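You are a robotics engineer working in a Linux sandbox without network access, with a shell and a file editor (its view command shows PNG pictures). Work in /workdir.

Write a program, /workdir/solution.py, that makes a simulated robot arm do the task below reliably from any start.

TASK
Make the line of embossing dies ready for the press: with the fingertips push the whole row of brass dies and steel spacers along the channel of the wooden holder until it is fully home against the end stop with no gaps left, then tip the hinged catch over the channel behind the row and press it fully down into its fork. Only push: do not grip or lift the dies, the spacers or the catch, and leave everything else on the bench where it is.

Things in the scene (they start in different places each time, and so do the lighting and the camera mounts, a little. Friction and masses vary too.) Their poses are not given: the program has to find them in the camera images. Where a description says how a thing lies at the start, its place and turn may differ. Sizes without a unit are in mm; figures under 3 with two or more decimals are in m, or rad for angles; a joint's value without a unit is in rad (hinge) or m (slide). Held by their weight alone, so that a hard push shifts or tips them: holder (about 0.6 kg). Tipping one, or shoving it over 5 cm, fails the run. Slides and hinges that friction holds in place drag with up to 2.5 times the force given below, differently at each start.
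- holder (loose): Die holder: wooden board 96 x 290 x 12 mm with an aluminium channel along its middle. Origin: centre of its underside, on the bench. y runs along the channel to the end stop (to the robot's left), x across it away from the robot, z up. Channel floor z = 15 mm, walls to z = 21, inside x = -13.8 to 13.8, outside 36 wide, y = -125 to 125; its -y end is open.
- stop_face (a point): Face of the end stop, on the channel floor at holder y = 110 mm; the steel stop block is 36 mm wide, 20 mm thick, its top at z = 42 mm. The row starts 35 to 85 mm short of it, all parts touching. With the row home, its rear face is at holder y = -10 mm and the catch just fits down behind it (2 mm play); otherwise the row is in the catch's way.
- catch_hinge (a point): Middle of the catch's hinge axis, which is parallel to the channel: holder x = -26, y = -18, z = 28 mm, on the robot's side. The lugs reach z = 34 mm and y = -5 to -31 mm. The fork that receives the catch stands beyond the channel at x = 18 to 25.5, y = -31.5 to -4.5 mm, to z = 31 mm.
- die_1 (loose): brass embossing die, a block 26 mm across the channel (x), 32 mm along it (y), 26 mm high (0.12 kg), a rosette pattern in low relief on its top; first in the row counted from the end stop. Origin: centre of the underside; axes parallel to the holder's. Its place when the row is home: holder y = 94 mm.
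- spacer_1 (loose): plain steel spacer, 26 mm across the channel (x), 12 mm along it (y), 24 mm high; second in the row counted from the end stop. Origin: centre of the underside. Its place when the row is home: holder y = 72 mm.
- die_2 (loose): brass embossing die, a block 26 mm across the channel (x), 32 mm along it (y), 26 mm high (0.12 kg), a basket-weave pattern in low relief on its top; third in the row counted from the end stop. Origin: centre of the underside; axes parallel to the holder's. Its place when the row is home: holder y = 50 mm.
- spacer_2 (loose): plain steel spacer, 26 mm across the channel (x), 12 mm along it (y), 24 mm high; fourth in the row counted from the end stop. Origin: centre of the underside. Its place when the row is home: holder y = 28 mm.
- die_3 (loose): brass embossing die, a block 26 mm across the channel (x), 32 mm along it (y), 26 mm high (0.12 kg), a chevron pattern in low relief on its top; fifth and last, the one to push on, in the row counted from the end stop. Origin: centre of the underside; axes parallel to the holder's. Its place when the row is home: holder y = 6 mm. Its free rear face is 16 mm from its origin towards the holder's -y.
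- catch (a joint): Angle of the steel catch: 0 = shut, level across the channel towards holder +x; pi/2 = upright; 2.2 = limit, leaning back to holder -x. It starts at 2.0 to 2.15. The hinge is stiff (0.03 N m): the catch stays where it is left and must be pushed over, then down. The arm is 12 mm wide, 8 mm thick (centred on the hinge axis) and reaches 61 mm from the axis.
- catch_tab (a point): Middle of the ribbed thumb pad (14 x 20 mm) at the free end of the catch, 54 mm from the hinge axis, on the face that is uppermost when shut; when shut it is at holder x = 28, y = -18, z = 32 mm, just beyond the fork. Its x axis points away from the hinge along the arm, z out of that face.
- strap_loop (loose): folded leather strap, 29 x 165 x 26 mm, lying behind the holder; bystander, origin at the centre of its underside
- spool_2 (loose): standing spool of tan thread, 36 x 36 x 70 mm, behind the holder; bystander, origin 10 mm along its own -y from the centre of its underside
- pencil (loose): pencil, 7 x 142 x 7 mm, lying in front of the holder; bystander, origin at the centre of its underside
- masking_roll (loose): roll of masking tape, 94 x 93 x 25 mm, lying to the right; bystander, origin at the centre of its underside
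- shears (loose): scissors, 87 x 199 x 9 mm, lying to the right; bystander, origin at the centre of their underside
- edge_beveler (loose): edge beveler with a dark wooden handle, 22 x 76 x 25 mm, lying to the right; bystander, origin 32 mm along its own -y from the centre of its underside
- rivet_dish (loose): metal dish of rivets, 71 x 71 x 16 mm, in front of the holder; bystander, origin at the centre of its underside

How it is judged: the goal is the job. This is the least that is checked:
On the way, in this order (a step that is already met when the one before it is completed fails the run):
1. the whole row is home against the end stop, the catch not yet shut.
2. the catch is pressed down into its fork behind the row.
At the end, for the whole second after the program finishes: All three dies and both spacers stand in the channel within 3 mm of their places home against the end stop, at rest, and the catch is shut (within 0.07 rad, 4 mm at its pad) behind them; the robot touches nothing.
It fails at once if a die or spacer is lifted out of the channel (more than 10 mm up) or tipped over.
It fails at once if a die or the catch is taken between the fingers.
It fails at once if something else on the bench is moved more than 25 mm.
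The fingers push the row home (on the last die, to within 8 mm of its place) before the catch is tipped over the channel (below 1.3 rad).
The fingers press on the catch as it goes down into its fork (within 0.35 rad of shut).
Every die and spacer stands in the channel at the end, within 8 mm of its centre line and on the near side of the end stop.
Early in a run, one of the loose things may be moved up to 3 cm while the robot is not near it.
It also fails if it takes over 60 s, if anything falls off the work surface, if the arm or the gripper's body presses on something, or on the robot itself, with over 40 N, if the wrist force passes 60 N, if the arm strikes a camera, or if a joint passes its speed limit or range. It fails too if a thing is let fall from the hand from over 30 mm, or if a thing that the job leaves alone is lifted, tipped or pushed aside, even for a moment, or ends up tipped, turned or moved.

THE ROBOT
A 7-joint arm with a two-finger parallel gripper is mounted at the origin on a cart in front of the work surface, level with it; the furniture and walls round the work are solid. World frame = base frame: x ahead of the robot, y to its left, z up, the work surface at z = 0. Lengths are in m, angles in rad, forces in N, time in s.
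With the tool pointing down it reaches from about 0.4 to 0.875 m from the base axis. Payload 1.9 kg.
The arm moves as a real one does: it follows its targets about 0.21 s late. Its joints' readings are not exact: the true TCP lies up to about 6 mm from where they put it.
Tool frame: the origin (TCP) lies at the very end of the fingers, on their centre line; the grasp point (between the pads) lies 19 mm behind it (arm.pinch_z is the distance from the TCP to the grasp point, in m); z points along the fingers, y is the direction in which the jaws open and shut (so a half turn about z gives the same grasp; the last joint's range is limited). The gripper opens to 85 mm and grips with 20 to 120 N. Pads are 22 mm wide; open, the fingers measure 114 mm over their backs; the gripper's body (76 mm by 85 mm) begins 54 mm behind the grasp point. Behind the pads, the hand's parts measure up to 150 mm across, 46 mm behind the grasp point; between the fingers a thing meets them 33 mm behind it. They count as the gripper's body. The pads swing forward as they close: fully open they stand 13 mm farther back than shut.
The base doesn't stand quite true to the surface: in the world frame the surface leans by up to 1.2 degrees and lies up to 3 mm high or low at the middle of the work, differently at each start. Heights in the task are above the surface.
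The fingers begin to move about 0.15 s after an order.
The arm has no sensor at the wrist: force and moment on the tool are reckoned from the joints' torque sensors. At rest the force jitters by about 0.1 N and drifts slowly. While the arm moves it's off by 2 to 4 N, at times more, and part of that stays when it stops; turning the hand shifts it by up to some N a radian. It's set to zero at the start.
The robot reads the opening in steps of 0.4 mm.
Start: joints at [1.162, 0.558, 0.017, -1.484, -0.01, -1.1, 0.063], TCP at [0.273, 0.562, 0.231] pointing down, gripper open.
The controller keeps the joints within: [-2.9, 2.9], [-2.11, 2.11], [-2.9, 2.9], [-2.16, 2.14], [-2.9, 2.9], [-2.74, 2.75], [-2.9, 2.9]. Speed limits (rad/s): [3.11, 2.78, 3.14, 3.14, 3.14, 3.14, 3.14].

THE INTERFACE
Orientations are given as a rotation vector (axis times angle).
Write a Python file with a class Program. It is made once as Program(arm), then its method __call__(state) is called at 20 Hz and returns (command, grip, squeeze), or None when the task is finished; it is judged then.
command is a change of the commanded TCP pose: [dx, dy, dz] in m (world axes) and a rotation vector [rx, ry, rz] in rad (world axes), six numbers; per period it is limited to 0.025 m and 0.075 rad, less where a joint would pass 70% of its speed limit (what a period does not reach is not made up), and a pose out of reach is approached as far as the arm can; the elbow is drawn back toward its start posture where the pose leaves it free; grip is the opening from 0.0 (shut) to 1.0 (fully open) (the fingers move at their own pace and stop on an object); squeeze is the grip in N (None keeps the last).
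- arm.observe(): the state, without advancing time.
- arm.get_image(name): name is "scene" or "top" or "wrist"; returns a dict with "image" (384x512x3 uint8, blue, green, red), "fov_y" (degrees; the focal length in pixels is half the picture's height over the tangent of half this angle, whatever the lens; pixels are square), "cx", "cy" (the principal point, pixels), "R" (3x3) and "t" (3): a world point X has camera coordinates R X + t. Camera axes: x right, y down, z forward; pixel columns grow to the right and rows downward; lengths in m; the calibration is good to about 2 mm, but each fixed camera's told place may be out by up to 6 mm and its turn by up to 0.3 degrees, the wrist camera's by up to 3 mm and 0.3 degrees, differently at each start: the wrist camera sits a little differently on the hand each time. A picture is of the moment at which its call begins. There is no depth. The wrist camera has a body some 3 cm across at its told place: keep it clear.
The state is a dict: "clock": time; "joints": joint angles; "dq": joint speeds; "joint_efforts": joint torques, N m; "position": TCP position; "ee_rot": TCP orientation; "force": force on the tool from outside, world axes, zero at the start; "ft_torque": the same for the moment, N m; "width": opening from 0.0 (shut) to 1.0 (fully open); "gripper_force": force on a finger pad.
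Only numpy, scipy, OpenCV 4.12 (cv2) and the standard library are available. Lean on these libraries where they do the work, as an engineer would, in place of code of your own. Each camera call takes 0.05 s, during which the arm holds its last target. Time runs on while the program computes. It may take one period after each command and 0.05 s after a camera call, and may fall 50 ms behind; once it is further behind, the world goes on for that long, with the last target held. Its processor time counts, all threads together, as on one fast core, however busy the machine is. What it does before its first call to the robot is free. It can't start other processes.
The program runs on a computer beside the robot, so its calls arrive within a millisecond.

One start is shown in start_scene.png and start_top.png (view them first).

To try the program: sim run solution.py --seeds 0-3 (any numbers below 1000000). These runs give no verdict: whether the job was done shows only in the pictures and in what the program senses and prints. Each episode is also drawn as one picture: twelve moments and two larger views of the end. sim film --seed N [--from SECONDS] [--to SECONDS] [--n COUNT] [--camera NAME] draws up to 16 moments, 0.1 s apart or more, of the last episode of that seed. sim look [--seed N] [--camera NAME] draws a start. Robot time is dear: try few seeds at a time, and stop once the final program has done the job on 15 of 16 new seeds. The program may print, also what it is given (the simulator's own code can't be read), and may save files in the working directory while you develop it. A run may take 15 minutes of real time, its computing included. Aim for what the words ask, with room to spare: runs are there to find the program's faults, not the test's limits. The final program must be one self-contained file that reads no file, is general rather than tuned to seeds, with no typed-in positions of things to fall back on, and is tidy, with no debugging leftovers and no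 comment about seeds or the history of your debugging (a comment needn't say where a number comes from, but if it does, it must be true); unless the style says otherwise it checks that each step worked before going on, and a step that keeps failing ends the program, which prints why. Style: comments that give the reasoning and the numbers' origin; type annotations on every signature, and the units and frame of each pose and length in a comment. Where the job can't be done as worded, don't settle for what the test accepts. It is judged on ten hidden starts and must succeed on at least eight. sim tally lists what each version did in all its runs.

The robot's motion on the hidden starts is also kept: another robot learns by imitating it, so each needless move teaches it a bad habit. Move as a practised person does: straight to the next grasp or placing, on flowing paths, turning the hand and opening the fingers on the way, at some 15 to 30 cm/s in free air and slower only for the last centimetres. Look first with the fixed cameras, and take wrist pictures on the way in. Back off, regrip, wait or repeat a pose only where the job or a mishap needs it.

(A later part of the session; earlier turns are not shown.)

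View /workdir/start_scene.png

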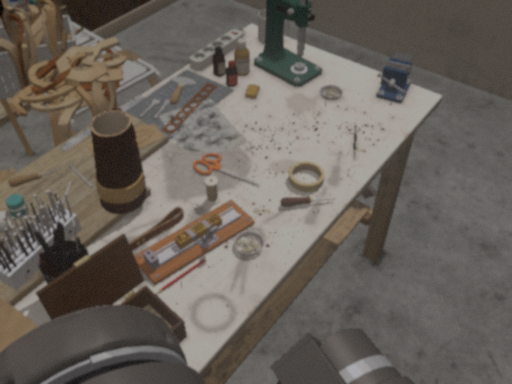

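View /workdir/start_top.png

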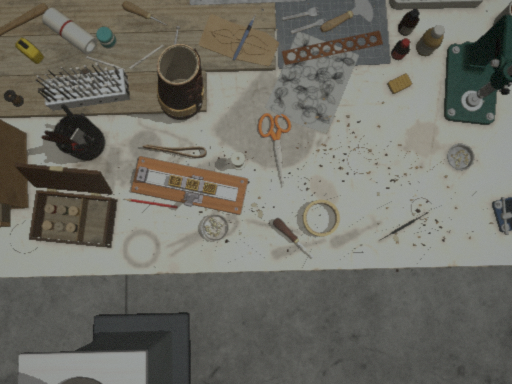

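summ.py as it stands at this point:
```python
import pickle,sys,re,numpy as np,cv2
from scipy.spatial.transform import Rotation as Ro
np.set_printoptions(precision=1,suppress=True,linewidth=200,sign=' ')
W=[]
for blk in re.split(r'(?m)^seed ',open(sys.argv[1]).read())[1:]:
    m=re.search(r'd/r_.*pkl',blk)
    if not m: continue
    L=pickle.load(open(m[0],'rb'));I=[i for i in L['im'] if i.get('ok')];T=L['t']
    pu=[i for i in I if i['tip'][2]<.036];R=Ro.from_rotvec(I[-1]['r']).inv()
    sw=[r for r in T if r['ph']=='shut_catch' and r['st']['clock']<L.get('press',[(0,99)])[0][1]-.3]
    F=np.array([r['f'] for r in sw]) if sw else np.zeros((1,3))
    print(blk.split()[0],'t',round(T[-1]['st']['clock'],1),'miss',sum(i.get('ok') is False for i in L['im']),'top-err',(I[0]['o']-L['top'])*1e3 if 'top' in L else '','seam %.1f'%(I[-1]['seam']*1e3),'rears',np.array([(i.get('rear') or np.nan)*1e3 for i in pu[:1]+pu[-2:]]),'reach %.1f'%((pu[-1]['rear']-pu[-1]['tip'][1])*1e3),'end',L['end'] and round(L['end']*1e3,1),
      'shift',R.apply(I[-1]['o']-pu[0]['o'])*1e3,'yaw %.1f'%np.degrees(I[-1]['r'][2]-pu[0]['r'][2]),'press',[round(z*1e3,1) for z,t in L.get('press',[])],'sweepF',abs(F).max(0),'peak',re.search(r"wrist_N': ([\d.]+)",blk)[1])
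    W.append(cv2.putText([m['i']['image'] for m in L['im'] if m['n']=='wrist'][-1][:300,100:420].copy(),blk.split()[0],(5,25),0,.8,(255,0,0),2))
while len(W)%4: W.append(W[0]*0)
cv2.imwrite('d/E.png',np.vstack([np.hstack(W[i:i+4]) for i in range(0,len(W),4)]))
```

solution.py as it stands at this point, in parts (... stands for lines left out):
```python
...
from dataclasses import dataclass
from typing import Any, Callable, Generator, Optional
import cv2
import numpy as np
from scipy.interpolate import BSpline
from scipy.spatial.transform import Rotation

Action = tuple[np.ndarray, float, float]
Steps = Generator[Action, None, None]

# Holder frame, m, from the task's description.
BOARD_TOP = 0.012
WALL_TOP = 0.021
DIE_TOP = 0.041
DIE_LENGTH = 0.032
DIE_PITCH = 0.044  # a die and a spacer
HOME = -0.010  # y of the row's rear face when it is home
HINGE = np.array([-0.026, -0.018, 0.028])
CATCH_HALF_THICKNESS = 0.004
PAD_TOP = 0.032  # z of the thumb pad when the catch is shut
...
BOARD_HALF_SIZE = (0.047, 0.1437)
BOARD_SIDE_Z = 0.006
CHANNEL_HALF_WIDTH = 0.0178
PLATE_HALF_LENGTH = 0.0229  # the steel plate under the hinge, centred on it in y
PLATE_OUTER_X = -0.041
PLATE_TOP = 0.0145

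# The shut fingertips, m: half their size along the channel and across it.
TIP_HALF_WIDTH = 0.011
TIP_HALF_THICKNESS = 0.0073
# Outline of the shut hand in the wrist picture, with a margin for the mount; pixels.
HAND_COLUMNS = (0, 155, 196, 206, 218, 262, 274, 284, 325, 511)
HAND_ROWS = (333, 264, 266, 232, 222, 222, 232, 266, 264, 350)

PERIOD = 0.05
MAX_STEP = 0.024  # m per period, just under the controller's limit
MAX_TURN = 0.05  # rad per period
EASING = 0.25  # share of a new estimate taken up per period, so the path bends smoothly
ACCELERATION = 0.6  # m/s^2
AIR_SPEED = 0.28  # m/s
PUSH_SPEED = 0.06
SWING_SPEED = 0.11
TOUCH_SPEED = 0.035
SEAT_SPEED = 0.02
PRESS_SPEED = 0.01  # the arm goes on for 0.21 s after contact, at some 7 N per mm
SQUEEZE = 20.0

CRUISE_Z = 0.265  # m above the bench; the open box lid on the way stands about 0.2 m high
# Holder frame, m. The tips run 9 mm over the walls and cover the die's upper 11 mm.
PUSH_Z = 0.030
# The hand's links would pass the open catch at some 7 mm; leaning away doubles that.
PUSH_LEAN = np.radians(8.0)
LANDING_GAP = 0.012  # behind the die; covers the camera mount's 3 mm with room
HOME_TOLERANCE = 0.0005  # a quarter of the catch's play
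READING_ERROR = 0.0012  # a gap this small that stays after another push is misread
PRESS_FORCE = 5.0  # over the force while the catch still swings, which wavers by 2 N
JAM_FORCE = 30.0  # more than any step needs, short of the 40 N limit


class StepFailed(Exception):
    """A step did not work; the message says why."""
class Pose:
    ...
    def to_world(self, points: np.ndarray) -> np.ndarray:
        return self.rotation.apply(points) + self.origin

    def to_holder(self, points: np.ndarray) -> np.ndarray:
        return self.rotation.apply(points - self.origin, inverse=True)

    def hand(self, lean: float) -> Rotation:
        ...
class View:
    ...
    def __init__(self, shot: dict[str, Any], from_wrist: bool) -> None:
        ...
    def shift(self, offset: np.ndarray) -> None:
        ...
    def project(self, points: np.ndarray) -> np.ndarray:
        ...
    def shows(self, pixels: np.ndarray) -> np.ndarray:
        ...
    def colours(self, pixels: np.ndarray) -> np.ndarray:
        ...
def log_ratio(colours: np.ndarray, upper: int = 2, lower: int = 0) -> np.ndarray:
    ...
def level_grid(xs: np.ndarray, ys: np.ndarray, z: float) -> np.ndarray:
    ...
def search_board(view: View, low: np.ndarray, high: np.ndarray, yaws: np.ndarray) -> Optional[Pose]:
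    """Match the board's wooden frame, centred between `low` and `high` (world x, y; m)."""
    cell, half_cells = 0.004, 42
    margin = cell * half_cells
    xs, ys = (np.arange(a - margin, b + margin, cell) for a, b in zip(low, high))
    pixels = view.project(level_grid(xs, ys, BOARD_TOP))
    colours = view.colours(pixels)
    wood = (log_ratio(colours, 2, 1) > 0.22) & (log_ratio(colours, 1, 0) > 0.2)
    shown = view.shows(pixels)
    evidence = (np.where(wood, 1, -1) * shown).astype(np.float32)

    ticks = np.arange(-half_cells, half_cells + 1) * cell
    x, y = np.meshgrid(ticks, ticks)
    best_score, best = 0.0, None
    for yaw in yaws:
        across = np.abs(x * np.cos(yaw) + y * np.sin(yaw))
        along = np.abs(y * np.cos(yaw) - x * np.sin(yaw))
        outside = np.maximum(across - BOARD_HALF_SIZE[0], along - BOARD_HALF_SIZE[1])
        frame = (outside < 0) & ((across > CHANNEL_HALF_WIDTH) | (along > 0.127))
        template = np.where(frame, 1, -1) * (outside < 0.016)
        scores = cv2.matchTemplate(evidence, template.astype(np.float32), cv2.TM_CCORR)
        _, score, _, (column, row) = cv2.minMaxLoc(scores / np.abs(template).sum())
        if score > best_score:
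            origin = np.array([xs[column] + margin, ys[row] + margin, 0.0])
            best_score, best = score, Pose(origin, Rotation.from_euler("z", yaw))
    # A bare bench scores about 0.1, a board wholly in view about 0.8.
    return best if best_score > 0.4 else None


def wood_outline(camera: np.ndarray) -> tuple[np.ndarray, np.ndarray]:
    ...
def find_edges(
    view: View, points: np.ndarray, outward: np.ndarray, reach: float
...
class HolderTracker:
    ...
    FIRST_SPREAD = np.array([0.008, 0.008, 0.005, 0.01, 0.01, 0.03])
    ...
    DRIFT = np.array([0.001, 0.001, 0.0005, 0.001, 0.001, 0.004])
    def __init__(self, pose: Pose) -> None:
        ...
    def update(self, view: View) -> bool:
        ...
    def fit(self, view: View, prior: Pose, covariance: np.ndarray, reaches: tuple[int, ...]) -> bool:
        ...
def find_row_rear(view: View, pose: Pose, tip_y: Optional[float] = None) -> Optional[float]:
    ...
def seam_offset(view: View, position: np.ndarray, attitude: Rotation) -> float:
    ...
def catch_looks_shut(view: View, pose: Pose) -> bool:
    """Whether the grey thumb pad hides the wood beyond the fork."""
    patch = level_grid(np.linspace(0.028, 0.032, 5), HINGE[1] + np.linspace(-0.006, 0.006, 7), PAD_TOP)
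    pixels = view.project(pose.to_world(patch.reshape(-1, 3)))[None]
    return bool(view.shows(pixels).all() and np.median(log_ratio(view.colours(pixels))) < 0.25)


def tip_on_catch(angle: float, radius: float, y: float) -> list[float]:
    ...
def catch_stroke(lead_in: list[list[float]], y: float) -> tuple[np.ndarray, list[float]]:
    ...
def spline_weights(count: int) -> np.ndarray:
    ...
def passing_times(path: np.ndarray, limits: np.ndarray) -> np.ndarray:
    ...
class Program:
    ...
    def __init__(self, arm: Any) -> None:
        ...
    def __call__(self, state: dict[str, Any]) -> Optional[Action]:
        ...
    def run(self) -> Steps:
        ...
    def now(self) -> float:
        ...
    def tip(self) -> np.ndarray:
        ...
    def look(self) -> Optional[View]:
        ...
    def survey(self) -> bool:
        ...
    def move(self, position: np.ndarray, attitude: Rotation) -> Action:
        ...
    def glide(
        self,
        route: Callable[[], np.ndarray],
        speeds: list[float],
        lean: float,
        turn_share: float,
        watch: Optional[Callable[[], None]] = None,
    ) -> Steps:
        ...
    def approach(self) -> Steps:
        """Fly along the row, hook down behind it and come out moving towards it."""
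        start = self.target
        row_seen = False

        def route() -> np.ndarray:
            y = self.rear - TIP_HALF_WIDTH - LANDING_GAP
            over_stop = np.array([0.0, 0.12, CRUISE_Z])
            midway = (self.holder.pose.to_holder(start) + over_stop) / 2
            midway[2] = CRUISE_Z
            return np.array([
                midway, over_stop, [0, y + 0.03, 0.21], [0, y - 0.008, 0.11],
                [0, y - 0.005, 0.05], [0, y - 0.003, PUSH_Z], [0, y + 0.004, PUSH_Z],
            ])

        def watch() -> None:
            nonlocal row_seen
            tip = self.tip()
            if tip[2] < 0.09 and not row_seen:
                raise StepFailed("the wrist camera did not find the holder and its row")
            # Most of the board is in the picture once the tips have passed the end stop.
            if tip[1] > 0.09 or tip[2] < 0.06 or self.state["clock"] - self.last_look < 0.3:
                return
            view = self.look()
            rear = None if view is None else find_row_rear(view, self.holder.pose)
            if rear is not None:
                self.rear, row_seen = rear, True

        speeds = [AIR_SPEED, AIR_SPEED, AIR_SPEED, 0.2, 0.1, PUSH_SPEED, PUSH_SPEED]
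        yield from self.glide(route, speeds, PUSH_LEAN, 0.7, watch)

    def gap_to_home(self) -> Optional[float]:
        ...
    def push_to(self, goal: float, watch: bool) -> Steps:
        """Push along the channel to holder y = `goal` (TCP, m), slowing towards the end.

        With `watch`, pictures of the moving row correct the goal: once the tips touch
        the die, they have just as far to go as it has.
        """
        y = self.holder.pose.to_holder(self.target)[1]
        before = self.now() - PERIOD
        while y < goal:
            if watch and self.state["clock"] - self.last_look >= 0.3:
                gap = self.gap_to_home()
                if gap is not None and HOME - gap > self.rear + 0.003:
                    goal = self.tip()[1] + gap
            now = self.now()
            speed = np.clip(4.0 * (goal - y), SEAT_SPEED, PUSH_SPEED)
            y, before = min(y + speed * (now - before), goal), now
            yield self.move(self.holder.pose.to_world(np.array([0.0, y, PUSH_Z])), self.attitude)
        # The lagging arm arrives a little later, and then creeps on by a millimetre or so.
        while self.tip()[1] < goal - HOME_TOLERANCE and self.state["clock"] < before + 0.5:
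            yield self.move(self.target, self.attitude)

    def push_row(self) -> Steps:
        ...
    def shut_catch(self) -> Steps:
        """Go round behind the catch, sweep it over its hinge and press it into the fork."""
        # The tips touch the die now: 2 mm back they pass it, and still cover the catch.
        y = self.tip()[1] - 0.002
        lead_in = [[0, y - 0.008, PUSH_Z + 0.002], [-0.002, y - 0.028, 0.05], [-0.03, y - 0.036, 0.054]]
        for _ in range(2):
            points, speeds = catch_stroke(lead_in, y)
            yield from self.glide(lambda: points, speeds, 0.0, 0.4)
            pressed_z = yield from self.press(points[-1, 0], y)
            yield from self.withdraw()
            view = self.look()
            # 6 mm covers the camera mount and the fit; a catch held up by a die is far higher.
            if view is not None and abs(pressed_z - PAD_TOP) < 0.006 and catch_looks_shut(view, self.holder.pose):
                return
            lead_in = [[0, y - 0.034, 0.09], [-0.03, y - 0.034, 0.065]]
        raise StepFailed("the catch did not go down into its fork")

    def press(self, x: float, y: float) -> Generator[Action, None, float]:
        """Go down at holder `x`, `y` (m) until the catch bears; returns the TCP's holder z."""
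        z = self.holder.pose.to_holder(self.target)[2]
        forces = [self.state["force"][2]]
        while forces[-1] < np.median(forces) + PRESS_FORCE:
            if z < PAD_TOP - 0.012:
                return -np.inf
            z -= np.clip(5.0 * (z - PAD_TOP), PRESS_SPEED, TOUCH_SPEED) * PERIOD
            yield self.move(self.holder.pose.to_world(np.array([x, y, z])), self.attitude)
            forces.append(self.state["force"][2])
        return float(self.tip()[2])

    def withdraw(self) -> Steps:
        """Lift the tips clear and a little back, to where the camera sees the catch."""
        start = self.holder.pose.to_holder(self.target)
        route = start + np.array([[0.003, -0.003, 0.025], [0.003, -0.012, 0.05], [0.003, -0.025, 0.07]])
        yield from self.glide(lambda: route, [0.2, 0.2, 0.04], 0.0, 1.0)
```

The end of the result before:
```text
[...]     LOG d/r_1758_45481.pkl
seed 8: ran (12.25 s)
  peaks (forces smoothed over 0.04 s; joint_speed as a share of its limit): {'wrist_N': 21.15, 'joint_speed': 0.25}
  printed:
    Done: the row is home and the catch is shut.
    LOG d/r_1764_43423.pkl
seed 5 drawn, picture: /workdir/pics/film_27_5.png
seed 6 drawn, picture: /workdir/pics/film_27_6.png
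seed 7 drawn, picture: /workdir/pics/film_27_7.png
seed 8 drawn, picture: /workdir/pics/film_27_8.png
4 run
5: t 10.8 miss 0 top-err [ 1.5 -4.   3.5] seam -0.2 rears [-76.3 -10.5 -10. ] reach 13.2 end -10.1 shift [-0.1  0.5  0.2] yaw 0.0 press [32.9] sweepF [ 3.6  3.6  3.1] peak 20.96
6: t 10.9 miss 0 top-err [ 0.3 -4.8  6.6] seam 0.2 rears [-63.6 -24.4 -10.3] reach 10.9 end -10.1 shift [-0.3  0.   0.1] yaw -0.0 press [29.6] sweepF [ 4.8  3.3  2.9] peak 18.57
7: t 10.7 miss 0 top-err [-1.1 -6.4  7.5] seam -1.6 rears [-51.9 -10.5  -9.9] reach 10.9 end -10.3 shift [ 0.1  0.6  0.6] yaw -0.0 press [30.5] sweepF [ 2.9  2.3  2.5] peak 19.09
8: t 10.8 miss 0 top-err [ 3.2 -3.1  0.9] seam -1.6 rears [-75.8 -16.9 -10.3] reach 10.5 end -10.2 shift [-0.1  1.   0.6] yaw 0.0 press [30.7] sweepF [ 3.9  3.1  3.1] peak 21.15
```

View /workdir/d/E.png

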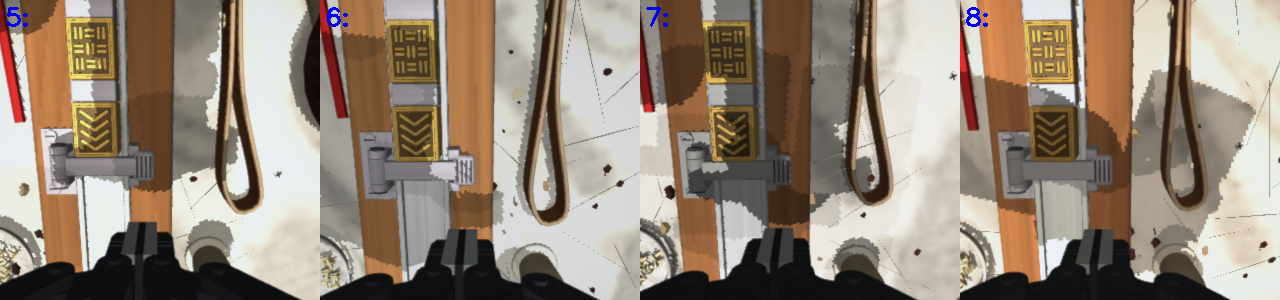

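```bash
cd /workdir; python - <<'E'
s=open('solution.py').read()
def rep(a,b):
    global s
    assert s.count(a)==1,a
    s=s.replace(a,b)
rep("goal - HOME_TOLERANCE and","goal - HOME_TOLERANCE / 2 and")
rep('''        return self.rotation.apply(points) + self.origin''','''        """Holder-frame points in the world frame; m."""
        return self.rotation.apply(points) + self.origin''')
rep('''        return self.rotation.apply(points - self.origin''','''        """World points in the holder frame; m."""
        return self.rotation.apply(points - self.origin''')
rep('''    # A bare bench scores about 0.1, a board wholly in view about 0.8.
''','''    # A perfect match scores 1; a board partly hidden by the hand must still pass.
''')
rep("# Holder frame, m, from the task's description.","# Holder frame, m, from the task's description of the holder and the dies.")
rep("# The shut fingertips, m: half their size along the channel and across it.","# The shut pads, tool frame, m: half their width (x) and half their joint thickness (y).")
rep("# The hand's links would pass the open catch at some 7 mm; leaning away doubles that.","# Upright, the hand's links would pass the open catch closely; leaning gains them 8 mm.")
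rep("LANDING_GAP = 0.012  # behind","LANDING_GAP = 0.012  # m behind")
rep("0.0005  # a quarter","0.0005  # m; a quarter")
rep("0.0012  # a gap","0.0012  # m; a gap")
rep("TOUCH_SPEED = 0.035\nSEAT_SPEED = 0.02\n","TOUCH_SPEED = 0.035  # as the catch nears its fork\nSEAT_SPEED = 0.02  # as the row nears the stop\n")
rep("SQUEEZE = 20.0","SQUEEZE = 20.0  # N, the least there is; it only keeps the fingers shut")
rep('''        """Fly along the row, hook down behind it and come out moving towards it."""
        start = self.target
        row_seen = False

        def route() -> np.ndarray:
''','''        """Fly along the row, hook down behind it and come out moving towards it."""
        start = self.target
        row_seen = False

        def route() -> np.ndarray:
            """Control points in the holder frame, m."""
''')
rep('''        # The tips touch the die now: 2 mm back they pass it, and still cover the catch.
''','''        # Holder frame, m. The tips touch the die now: 2 mm back they pass it, and still
        # cover the catch. The lead-in backs off the die first, then rises over the hinge.
''')
rep('''            lead_in = [[0, y - 0.034, 0.09]''','''            # Once more, starting from above.
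            lead_in = [[0, y - 0.034, 0.09]''')
rep('''returns the TCP's holder z."""''','''returns the TCP's holder z.

        If nothing bears within 12 mm below the shut catch's height, that is minus infinity.
        """''')
rep('''        start = self.holder.pose.to_holder(self.target)
        route''','''        start = self.holder.pose.to_holder(self.target)  # holder frame, m
        route''')
rep('''    patch = level_grid(np.linspace(0.028, 0.032, 5), HINGE[1] + np.linspace(-0.006, 0.006, 7), PAD_TOP)
''','''    xs, ys = np.linspace(0.028, 0.032, 5), HINGE[1] + np.linspace(-0.006, 0.006, 7)  # holder frame, m
    patch = level_grid(xs, ys, PAD_TOP)
''')
rep('''            if view is not None and abs(pressed_z - PAD_TOP) < 0.006 and catch_looks_shut(view, self.holder.pose):
''','''            felt_shut = abs(pressed_z - PAD_TOP) < 0.006
            if felt_shut and view is not None and catch_looks_shut(view, self.holder.pose):
''')
open('solution.py','w').write(s)
E
sed -n '20,85p;345,600p' solution.py; python -m pyflakes solution.py 2>&1 | head -3
(cat solution.py tail.py; cat <<'E'
_c=catch_looks_shut;N=[]
def catch_looks_shut(v,p):
    N.append(_c(v,p));print('looks',N[-1]);return N[-1] and len(N)>1
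E
) > dev.py; sim run dev.py --seeds 9 | tee o2.txt; python summ.py o2.txt
python - <<'E'
import pickle,re,numpy as np,solution as S
from scipy.spatial.transform import Rotation as Ro
for f in re.findall(r'd/r_.*pkl',open('/workdir/out_5-8.txt').read()):
    print([S.catch_looks_shut(S.View(m['i'],True),S.Pose(m['o'],Ro.from_rotvec(m['r']))) for m in pickle.load(open(f,'rb'))['im'] if m.get('ok')])
E
```

```text
Steps = Generator[Action, None, None]

# Holder frame, m, from the task's description of the holder and the dies.
BOARD_TOP = 0.012
WALL_TOP = 0.021
DIE_TOP = 0.041
DIE_LENGTH = 0.032
DIE_PITCH = 0.044  # a die and a spacer
HOME = -0.010  # y of the row's rear face when it is home
HINGE = np.array([-0.026, -0.018, 0.028])
CATCH_HALF_THICKNESS = 0.004
PAD_TOP = 0.032  # z of the thumb pad when the catch is shut

# Holder frame, m, measured in wrist pictures. The board's edges are rounded and dark,
# so its colour ends about 1 mm inside its nominal size, and half way down a side face.
BOARD_HALF_SIZE = (0.047, 0.1437)
BOARD_SIDE_Z = 0.006
CHANNEL_HALF_WIDTH = 0.0178
PLATE_HALF_LENGTH = 0.0229  # the steel plate under the hinge, centred on it in y
PLATE_OUTER_X = -0.041
PLATE_TOP = 0.0145

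# The shut pads, tool frame, m: half their width (x) and half their joint thickness (y).
TIP_HALF_WIDTH = 0.011
TIP_HALF_THICKNESS = 0.0073
# Outline of the shut hand in the wrist picture, with a margin for the mount; pixels.
HAND_COLUMNS = (0, 155, 196, 206, 218, 262, 274, 284, 325, 511)
HAND_ROWS = (333, 264, 266, 232, 222, 222, 232, 266, 264, 350)

PERIOD = 0.05
MAX_STEP = 0.024  # m per period, just under the controller's limit
MAX_TURN = 0.05  # rad per period
EASING = 0.25  # share of a new estimate taken up per period, so the path bends smoothly
ACCELERATION = 0.6  # m/s^2
AIR_SPEED = 0.28  # m/s
PUSH_SPEED = 0.06
SWING_SPEED = 0.11
TOUCH_SPEED = 0.035  # as the catch nears its fork
SEAT_SPEED = 0.02  # as the row nears the stop
PRESS_SPEED = 0.01  # the arm goes on for 0.21 s after contact, at some 7 N per mm
SQUEEZE = 20.0  # N, the least there is; it only keeps the fingers shut

CRUISE_Z = 0.265  # m above the bench; the open box lid on the way stands about 0.2 m high
# Holder frame, m. The tips run 9 mm over the walls and cover the die's upper 11 mm.
PUSH_Z = 0.030
# Upright, the hand's links would pass the open catch closely; leaning gains them 8 mm.
PUSH_LEAN = np.radians(8.0)
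LANDING_GAP = 0.012  # m behind the die; covers the camera mount's 3 mm with room
HOME_TOLERANCE = 0.0005  # m; a quarter of the catch's play
READING_ERROR = 0.0012  # m; a gap this small that stays after another push is misread
PRESS_FORCE = 5.0  # over the force while the catch still swings, which wavers by 2 N
JAM_FORCE = 30.0  # more than any step needs, short of the 40 N limit


class StepFailed(Exception):
    """A step did not work; the message says why."""


@dataclass
class Pose:
    """The holder's frame in the world: origin in m, and rotation."""

    origin: np.ndarray
    rotation: Rotation

    def to_world(self, points: np.ndarray) -> np.ndarray:

def tip_on_catch(angle: float, radius: float, y: float) -> list[float]:
    """TCP (holder frame, m) with the tips' leading edge on the catch, `radius` from its axis."""
    x = radius * np.cos(angle) - CATCH_HALF_THICKNESS * np.sin(angle) - TIP_HALF_THICKNESS
    z = radius * np.sin(angle) + CATCH_HALF_THICKNESS * np.cos(angle)
    return [HINGE[0] + x, y, HINGE[2] + z]


def catch_stroke(lead_in: list[list[float]], y: float) -> tuple[np.ndarray, list[float]]:
    """Control points (holder frame, m) and speeds (m/s) from `lead_in` to just above shut.

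    The open catch ends at x = -55 to -64 mm, z = 75 to 82 mm. The fingers pass beside it
    and turn in well behind it, as the lagging arm cuts corners. Their flat backs (14.5 mm
    from the TCP) meet it some 20 mm above the tips: lower down, their rounded ends would
    lodge on its end and drag the holder. They rise with it to upright, so as not to rub,
    then slide outwards along it and arrive on its pad, clear of the dies, at holder `y`.
    """
    turn_in = [[-0.085, y - 0.034, 0.051], [-0.099, y - 0.012, 0.048], [-0.093, HINGE[1], 0.047],
               [-0.078, HINGE[1], 0.053], [-0.060, HINGE[1], 0.066]]
    arc = ((90, 0.044), (65, 0.046), (42, 0.050), (22, 0.056), (8, 0.060))
    sweep = [tip_on_catch(np.radians(degrees), radius, y) for degrees, radius in arc]
    speeds = [0.2] * len(lead_in) + [0.18, 0.12, 0.08, 0.06] + [SWING_SPEED] * 4 + [0.09, TOUCH_SPEED]
    return np.array(lead_in + turn_in + sweep), speeds


def spline_weights(count: int) -> np.ndarray:
    """Weights of `count` control points at 300 places along a clamped cubic B-spline."""
    knots = np.r_[0, 0, 0, np.linspace(0, 1, count - 2), 1, 1, 1]
    return BSpline(knots, np.eye(count), 3)(np.linspace(0, 1, 300))


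def passing_times(path: np.ndarray, limits: np.ndarray) -> np.ndarray:
    """Times along a path (m) from rest, within its speed limits (m/s) and ACCELERATION."""
    lengths = np.linalg.norm(np.diff(path, axis=0), axis=1)
    gain = 2 * ACCELERATION * np.r_[0, np.cumsum(lengths)]
    squares = np.r_[0, limits[1:] ** 2]
    speeding_up = np.minimum.accumulate(squares - gain) + gain
    slowing_down = np.minimum.accumulate((squares + gain)[::-1])[::-1] - gain
    speeds = np.sqrt(np.maximum(np.minimum(speeding_up, slowing_down), 0))
    return np.r_[0, np.cumsum(2 * lengths / (speeds[1:] + speeds[:-1]))]


class Program:
    """The job as one generator that yields an action each period."""

    def __init__(self, arm: Any) -> None:
        self.arm = arm
        self.state = arm.observe()
        # The commanded TCP pose: world, m.
        self.target = np.array(self.state["position"], dtype=float)
        self.attitude = Rotation.from_rotvec(self.state["ee_rot"])
        self.holder: HolderTracker
        self.rear: float  # holder y of the row's rear face, m
        self.last_look = -np.inf
        self.seams: list[float] = []  # readings of the wrist camera's sideways error, m
        self.steps = self.run()

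    def __call__(self, state: dict[str, Any]) -> Optional[Action]:
        self.state = state
        return next(self.steps, None)

    def run(self) -> Steps:
        """Do the steps in turn, watching the force; on failure say why and lift clear."""
        if not self.survey():
            print("Stopped: the top camera does not show the holder with its row of dies")
            return
        try:
            for step in (self.approach, self.push_row, self.shut_catch):
                for action in step():
                    yield action
                    if np.linalg.norm(self.state["force"]) > JAM_FORCE:
                        raise StepFailed(f"the hand met more force than {step.__name__} needs")
        except StepFailed as failure:
            print(f"Stopped: {failure}")
            yield from self.withdraw()
        else:
            print("Done: the row is home and the catch is shut.")

    # Sensing

    def now(self) -> float:
        return self.arm.observe()["clock"]

    def tip(self) -> np.ndarray:
        """The TCP as the joints put it; holder frame, m."""
        return self.holder.pose.to_holder(np.asarray(self.state["position"]))

    def look(self) -> Optional[View]:
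        """Take a wrist picture and track the holder in it; None if it does not fit."""
        self.state = self.arm.observe()
        self.last_look = self.state["clock"]
        view = View(self.arm.get_image("wrist"), from_wrist=True)
        attitude = Rotation.from_rotvec(self.state["ee_rot"])
        self.seams.append(seam_offset(view, self.state["position"], attitude))
        view.shift(attitude.apply([0.0, -np.median(self.seams), 0.0]))
        return view if self.holder.update(view) else None

    def survey(self) -> bool:
        """Find the holder and the row from above, anywhere in the arm's reach."""
        for _ in range(3):
            view = View(self.arm.get_image("top"), from_wrist=False)
            yaws = np.radians(np.arange(-60, 61, 4))
            pose = search_board(view, np.array([0.35, -0.75]), np.array([0.85, 0.75]), yaws)
            rear = None if pose is None else find_row_rear(view, pose)
            if rear is not None:
                self.holder, self.rear = HolderTracker(pose), rear
                return True
        return False

    # Motion

    def move(self, position: np.ndarray, attitude: Rotation) -> Action:
        """The action that takes the commanded pose towards a world pose (m), fingers shut."""
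        step = position - self.target
        step *= MAX_STEP / max(np.linalg.norm(step), MAX_STEP)
        turn = (attitude * self.attitude.inv()).as_rotvec()
        turn *= MAX_TURN / max(np.linalg.norm(turn), MAX_TURN)
        self.target = self.target + step
        self.attitude = Rotation.from_rotvec(turn) * self.attitude
        return np.r_[step, turn], 0.0, SQUEEZE

    def glide(
        self,
        route: Callable[[], np.ndarray],
        speeds: list[float],
        lean: float,
        turn_share: float,
        watch: Optional[Callable[[], None]] = None,
    ) -> Steps:
        """Follow a spline from the commanded pose along the control points of `route`.

        `route` gives holder-frame points (m) and is asked anew each period, so what
        `watch` sees on the way bends the path. `speeds` (m/s) go with the points. The hand
        turns to `lean` (rad) within the first `turn_share` of the time.
        """
        start, start_attitude = self.target, self.attitude
        points = self.holder.pose.to_world(route())
        weights = spline_weights(len(points) + 1)
        times = passing_times(weights @ np.vstack([start, points]), weights @ np.r_[speeds[0], speeds])
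        goal = self.holder.pose.hand(lean)
        begun, elapsed = self.now(), 0.0
        while elapsed < times[-1]:
            if watch is not None:
                watch()
            points += EASING * (self.holder.pose.to_world(route()) - points)
            goal = Rotation.from_rotvec(EASING * (self.holder.pose.hand(lean) * goal.inv()).as_rotvec()) * goal
            elapsed = self.now() + PERIOD - begun
            path = weights @ np.vstack([start, points])
            position = np.array([np.interp(elapsed, times, axis) for axis in path.T])
            turned = np.sin(np.pi / 2 * min(elapsed / (turn_share * times[-1]), 1.0)) ** 2
            turn = Rotation.from_rotvec(turned * (goal * start_attitude.inv()).as_rotvec())
            yield self.move(position, turn * start_attitude)

    # The job

    def approach(self) -> Steps:
        """Fly along the row, hook down behind it and come out moving towards it."""
        start = self.target
        row_seen = False

        def route() -> np.ndarray:
            """Control points in the holder frame, m."""
            y = self.rear - TIP_HALF_WIDTH - LANDING_GAP
            over_stop = np.array([0.0, 0.12, CRUISE_Z])
            midway = (self.holder.pose.to_holder(start) + over_stop) / 2
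            midway[2] = CRUISE_Z
            return np.array([
                midway, over_stop, [0, y + 0.03, 0.21], [0, y - 0.008, 0.11],
                [0, y - 0.005, 0.05], [0, y - 0.003, PUSH_Z], [0, y + 0.004, PUSH_Z],
            ])

        def watch() -> None:
            nonlocal row_seen
            tip = self.tip()
            if tip[2] < 0.09 and not row_seen:
                raise StepFailed("the wrist camera did not find the holder and its row")
            # Most of the board is in the picture once the tips have passed the end stop.
            if tip[1] > 0.09 or tip[2] < 0.06 or self.state["clock"] - self.last_look < 0.3:
                return
            view = self.look()
            rear = None if view is None else find_row_rear(view, self.holder.pose)
            if rear is not None:
                self.rear, row_seen = rear, True

        speeds = [AIR_SPEED, AIR_SPEED, AIR_SPEED, 0.2, 0.1, PUSH_SPEED, PUSH_SPEED]
        yield from self.glide(route, speeds, PUSH_LEAN, 0.7, watch)

    def gap_to_home(self) -> Optional[float]:
        """How far the row is short of home (m), from a new picture; None if unseen."""
        view = self.look()
        rear = None if view is None else find_row_rear(view, self.holder.pose, self.tip()[1])
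        return None if rear is None else HOME - rear

    def push_to(self, goal: float, watch: bool) -> Steps:
        """Push along the channel to holder y = `goal` (TCP, m), slowing towards the end.

        With `watch`, pictures of the moving row correct the goal: once the tips touch
        the die, they have just as far to go as it has.
        """
        y = self.holder.pose.to_holder(self.target)[1]
        before = self.now() - PERIOD
        while y < goal:
            if watch and self.state["clock"] - self.last_look >= 0.3:
                gap = self.gap_to_home()
                if gap is not None and HOME - gap > self.rear + 0.003:
                    goal = self.tip()[1] + gap
            now = self.now()
            speed = np.clip(4.0 * (goal - y), SEAT_SPEED, PUSH_SPEED)
            y, before = min(y + speed * (now - before), goal), now
            yield self.move(self.holder.pose.to_world(np.array([0.0, y, PUSH_Z])), self.attitude)
        # The lagging arm arrives a little later, and then creeps on by a millimetre or so.
        while self.tip()[1] < goal - HOME_TOLERANCE / 2 and self.state["clock"] < before + 0.5:
            yield self.move(self.target, self.attitude)

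    def push_row(self) -> Steps:
        """Push until a picture shows the row home.

        The holder slides at a few N more than the row does, which is within the force
        reading's error; so the push is ended by sight, against the hinge plate.
        """
        yield from self.push_to(HOME - TIP_HALF_WIDTH, watch=True)
        tolerance = HOME_TOLERANCE
        for _ in range(5):
            gap = self.gap_to_home()
            if gap is not None:
                if gap < tolerance:
                    return
                tolerance = READING_ERROR
                commanded = self.holder.pose.to_holder(self.target)[1]
                yield from self.push_to(commanded + min(gap, 0.005), watch=False)
        raise StepFailed("the row was not seen to go home, so the catch is left open")

    def shut_catch(self) -> Steps:
        """Go round behind the catch, sweep it over its hinge and press it into the fork."""
        # Holder frame, m. The tips touch the die now: 2 mm back they pass it, and still
        # cover the catch. The lead-in backs off the die first, then rises over the hinge.
        y = self.tip()[1] - 0.002
        lead_in = [[0, y - 0.008, PUSH_Z + 0.002], [-0.002, y - 0.028, 0.05], [-0.03, y - 0.036, 0.054]]
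        for _ in range(2):
            points, speeds = catch_stroke(lead_in, y)
            yield from self.glide(lambda: points, speeds, 0.0, 0.4)
            pressed_z = yield from self.press(points[-1, 0], y)
            yield from self.withdraw()
            view = self.look()
            # 6 mm covers the camera mount and the fit; a catch held up by a die is far higher.
            felt_shut = abs(pressed_z - PAD_TOP) < 0.006
            if felt_shut and view is not None and catch_looks_shut(view, self.holder.pose):
                return
            # Once more, starting from above.
            lead_in = [[0, y - 0.034, 0.09], [-0.03, y - 0.034, 0.065]]
        raise StepFailed("the catch did not go down into its fork")

    def press(self, x: float, y: float) -> Generator[Action, None, float]:
        """Go down at holder `x`, `y` (m) until the catch bears; returns the TCP's holder z.

        If nothing bears within 12 mm below the shut catch's height, that is minus infinity.
seed 9: ran (16.55 s)
  peaks (forces smoothed over 0.04 s; joint_speed as a share of its limit): {'wrist_N': 17.78, 'joint_speed': 0.23}
  printed:
    looks True
    looks True
    Done: the row is home and the catch is shut.
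    LOG d/r_1854_42743.pkl
seed 9 drawn, picture: /workdir/pics/film_28_9.png
1 run
9: t 15.2 miss 0 top-err [-8.5 -8.9 -1.1] seam 0.4 rears [-49.6 -15.4  -9.8] reach 11.2 end -10.3 shift [ 1.3  0.2  0.8] yaw 0.6 press [30.5, 29.9] sweepF [ 4.2  3.4  4.3] peak 17.78
[False, False, False, False, False, False, False, False, False, False, False, True]
[False, False, False, False, False, False, False, False, False, True]
[False, False, False, False, False, False, False, False, False, False, True]
[False, False, False, False, False, False, False, False, False, False, False, True]
```

```bash
cd /workdir; python - <<'E'
s=open('solution.py').read()
def rep(a,b):
    global s
    assert s.count(a)==1,a
    s=s.replace(a,b)
rep('''            print("Done: the row is home and the catch is shut.")
''','''            slid = np.linalg.norm((self.holder.pose.origin - self.untouched)[:2])
            print(f"Done: the row is home and the catch is shut; the holder slid {1000 * slid:.1f} mm.")
''')
rep('''        self.last_look = -np.inf
''','''        self.untouched: np.ndarray  # the holder's origin before the push: world, m
        self.last_look = -np.inf
''')
rep('''        yield from self.push_to(HOME - TIP''','''        self.untouched = self.holder.pose.origin
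        yield from self.push_to(HOME - TIP''')
rep('''            goal = Rotation.from_rotvec(EASING * (self.holder.pose.hand(lean) * goal.inv()).as_rotvec()) * goal
''','''            goal = (self.holder.pose.hand(lean) * goal.inv()) ** EASING * goal
''')
rep('''            turn = Rotation.from_rotvec(turned * (goal * start_attitude.inv()).as_rotvec())
            yield self.move(position, turn * start_attitude)''','''            yield self.move(position, (goal * start_attitude.inv()) ** turned * start_attitude)''')
open('solution.py','w').write(s)
E
sim run solution.py --seeds 100-107 | grep -v drawn
```

```text
seed 100: stopped at 5.04 s: the force at the wrist passed 60 N (5.04 s)
  peaks (forces smoothed over 0.04 s; joint_speed as a share of its limit): {'wrist_N': 65.54, 'joint_speed': 0.2}
  printed:
    Stopped: the hand met more force than approach needs
seed 101: ran (12.3 s)
  peaks (forces smoothed over 0.04 s; joint_speed as a share of its limit): {'wrist_N': 16.88, 'joint_speed': 0.24}
  printed:
    Done: the row is home and the catch is shut; the holder slid 0.8 mm.
seed 102: ran (12.35 s)
  peaks (forces smoothed over 0.04 s; joint_speed as a share of its limit): {'wrist_N': 17.39, 'joint_speed': 0.24}
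  printed:
    Done: the row is home and the catch is shut; the holder slid 1.9 mm.
seed 103: ran (12.6 s)
  peaks (forces smoothed over 0.04 s; joint_speed as a share of its limit): {'wrist_N': 18.18, 'joint_speed': 0.24}
  printed:
    Done: the row is home and the catch is shut; the holder slid 1.5 mm.
seed 104: ran (12.1 s)
  peaks (forces smoothed over 0.04 s; joint_speed as a share of its limit): {'wrist_N': 18.86, 'joint_speed': 0.22}
  printed:
    Done: the row is home and the catch is shut; the holder slid 0.8 mm.
seed 105: ran (12.7 s)
  peaks (forces smoothed over 0.04 s; joint_speed as a share of its limit): {'wrist_N': 18.55, 'joint_speed': 0.24}
  printed:
    Done: the row is home and the catch is shut; the holder slid 1.6 mm.
seed 106: ran (12.7 s)
  peaks (forces smoothed over 0.04 s; joint_speed as a share of its limit): {'wrist_N': 17.07, 'joint_speed': 0.22}
  printed:
    Done: the row is home and the catch is shut; the holder slid 2.1 mm.
seed 107: ran (12.4 s)
  peaks (forces smoothed over 0.04 s; joint_speed as a share of its limit): {'wrist_N': 18.64, 'joint_speed': 0.24}
  printed:
    Done: the row is home and the catch is shut; the holder slid 1.6 mm.
8 run
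```

```bash
cd /workdir; sim film --seed 100 --from 3.3 --to 5.0 --n 16 --camera wrist; ls -t pics | head -10
```

View /workdir/pics/part_100_0.png

```text
picture: /workdir/pics/part_1_100.png
part_1_100.png
film_36_107.png
film_36_106.png
film_36_105.png
film_36_104.png
film_36_103.png
film_36_102.png
film_36_101.png
film_36_100.png
film_28_9.png
```

```text
The path /workdir/pics/part_100_0.png does not exist. Please provide a valid path.
```

View /workdir/pics/part_1_100.png

View /workdir/pics/film_36_100.png

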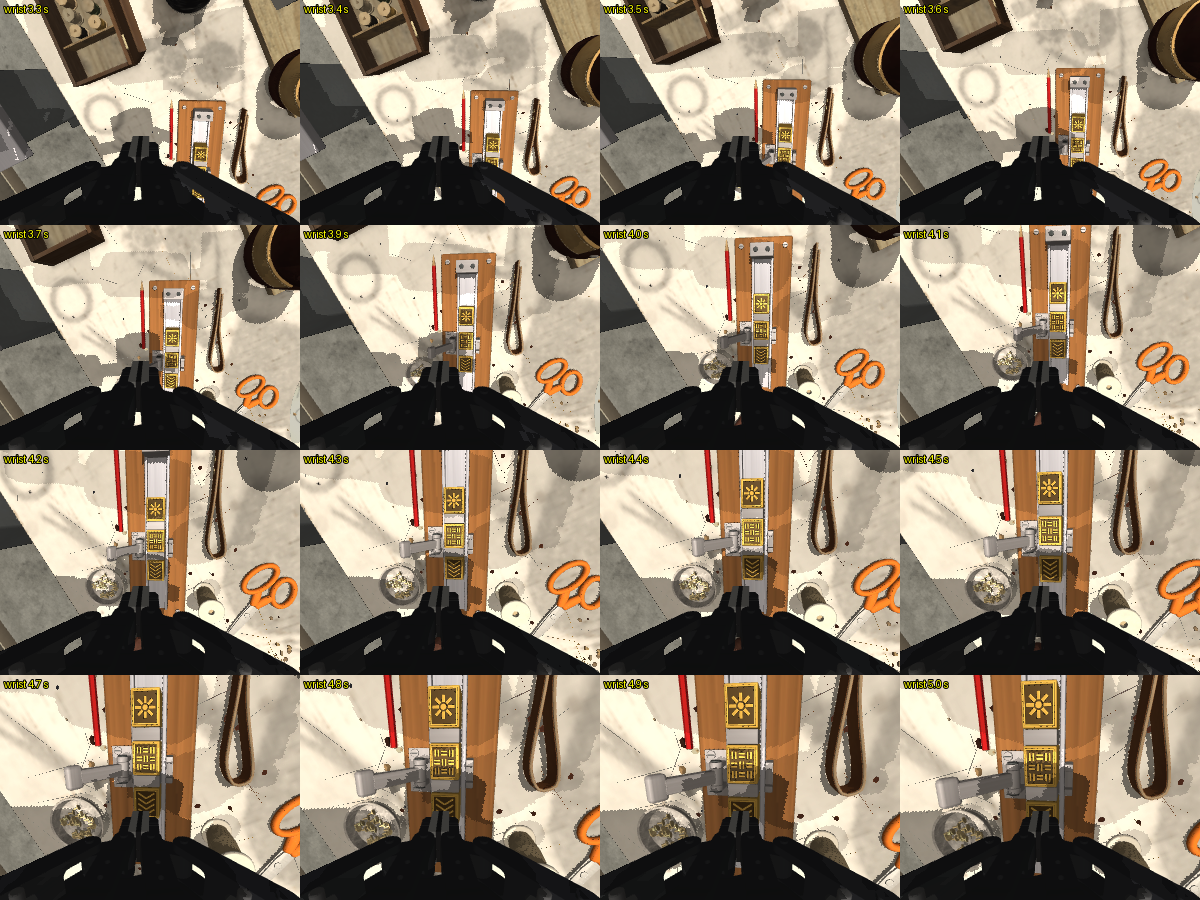

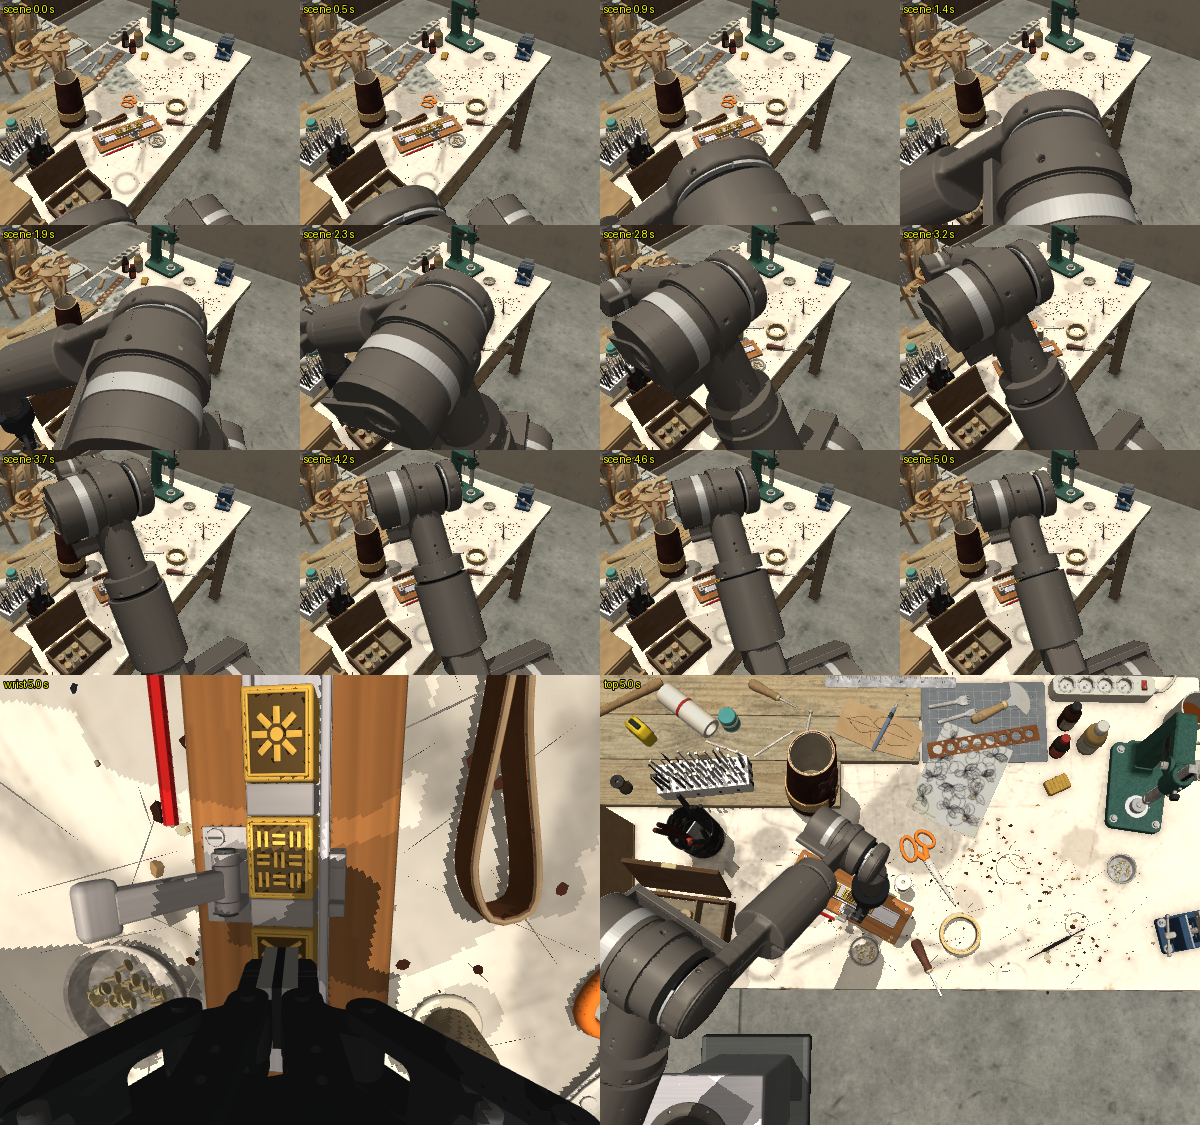

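```bash
cd /workdir; (cat solution.py tail.py; cat <<'E'
def _no(s):
    return
    yield
_ap=Program.approach
def approach(s):
    for a in _ap(s):
        yield a
        if s.tip()[2]<.1: raise StepFailed('dev stop')
Program.approach=approach
E
) > dev.py; sim run dev.py --seeds 100 | tee o3.txt; f=$(grep -o 'd/r_.*pkl' o3.txt); cat > v7.py <<'E'
import pickle,sys,numpy as np,cv2,solution as S
from scipy.spatial.transform import Rotation as Ro
np.set_printoptions(precision=2,suppress=True,linewidth=220,sign=' ')
L=pickle.load(open(sys.argv[1],'rb'));print('top',L['im'][0].get('rear'));W=[]
for m in [i for i in L['im'] if i.get('ok')]:
    v=S.View(m['i'],True);v.shift(Ro.from_rotvec(m['st']['ee_rot']).apply([0,-m['seam'],0]));P=S.Pose(m['o'],Ro.from_rotvec(m['r']))
    ys=np.arange(-.11,.06,.003);px=v.project(P.to_world(S.level_grid(np.linspace(-.006,.006,7),ys,.041).reshape(-1,3))).reshape(len(ys),-1,2)
    print(m['tip']*1e3,m['rear'],v.image[100,100]/m['i']['image'][100,100]);print(S.log_ratio(v.colours(px).mean(1)));W.append(m['i']['image'])
cv2.imwrite('d/W.png',np.vstack([np.hstack(W[:2]),np.hstack(W[-3:-1])]))
E
python v7.py $f
```

View /workdir/d/W.png

```text
seed 100: ran (6.7 s)
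  peaks (forces smoothed over 0.04 s; joint_speed as a share of its limit): {'wrist_N': 1.11, 'joint_speed': 0.2}
  printed:
    Stopped: dev stop
    LOG d/r_2080_47256.pkl
seed 100 drawn, picture: /workdir/pics/film_37_100.png
1 run
top -0.021915929798450116
[-29.91  82.37 246.86] -0.019806378486295066 [ 1.07  0.98  0.96]
[-0.02 -0.01 -0.    0.    0.01  0.01  0.04  0.05  0.06  0.06  0.08  0.08  0.09  0.1   0.11  0.12  0.19  0.36  0.37  0.47  0.58  0.66  0.66  0.65  0.7   0.45  0.06 -0.03 -0.03  0.11  0.31  0.63  0.63  0.6   0.62  0.62
  0.61  0.62  0.61  0.62  0.36  0.06 -0.03 -0.02  0.1   0.36  0.58  0.59  0.62  0.62  0.62  0.61  0.58  0.53  0.59  0.59  0.44]
[ -8.13  14.15 216.23] None [ 1.06  0.98  0.96]
[-0.   -0.06 -0.08 -0.08 -0.08 -0.08 -0.08 -0.08 -0.08 -0.08 -0.08 -0.08 -0.08 -0.08 -0.07  0.15  0.55  0.58  0.58  0.6   0.58  0.59  0.57  0.59  0.56  0.63  0.18 -0.01 -0.01  0.    0.25  0.57  0.58  0.57  0.54  0.6
  0.54  0.56  0.6   0.6   0.51  0.13 -0.02 -0.01  0.04  0.29  0.65  0.57  0.67  0.69  0.69  0.64  0.57  0.51  0.54  0.53  0.05]
[  1.73 -40.87 146.87] None [ 1.06  0.98  0.96]
[ 0.04  0.05  0.06  0.06  0.04  0.04  0.05  0.04 -0.02 -0.06 -0.06 -0.06 -0.06 -0.06 -0.06  0.48  0.54  0.66  0.6   0.66  0.59  0.65  0.6   0.59  0.48  0.66  0.04  0.02 -0.01 -0.01  0.74  0.58  0.62  0.59  0.59  0.6
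  0.54  0.6   0.6   0.62  0.62 -0.02 -0.02 -0.02  0.06  0.74  0.53  0.6   0.73  0.71  0.74  0.72  0.63  0.49  0.68  0.14 -0.07]
```

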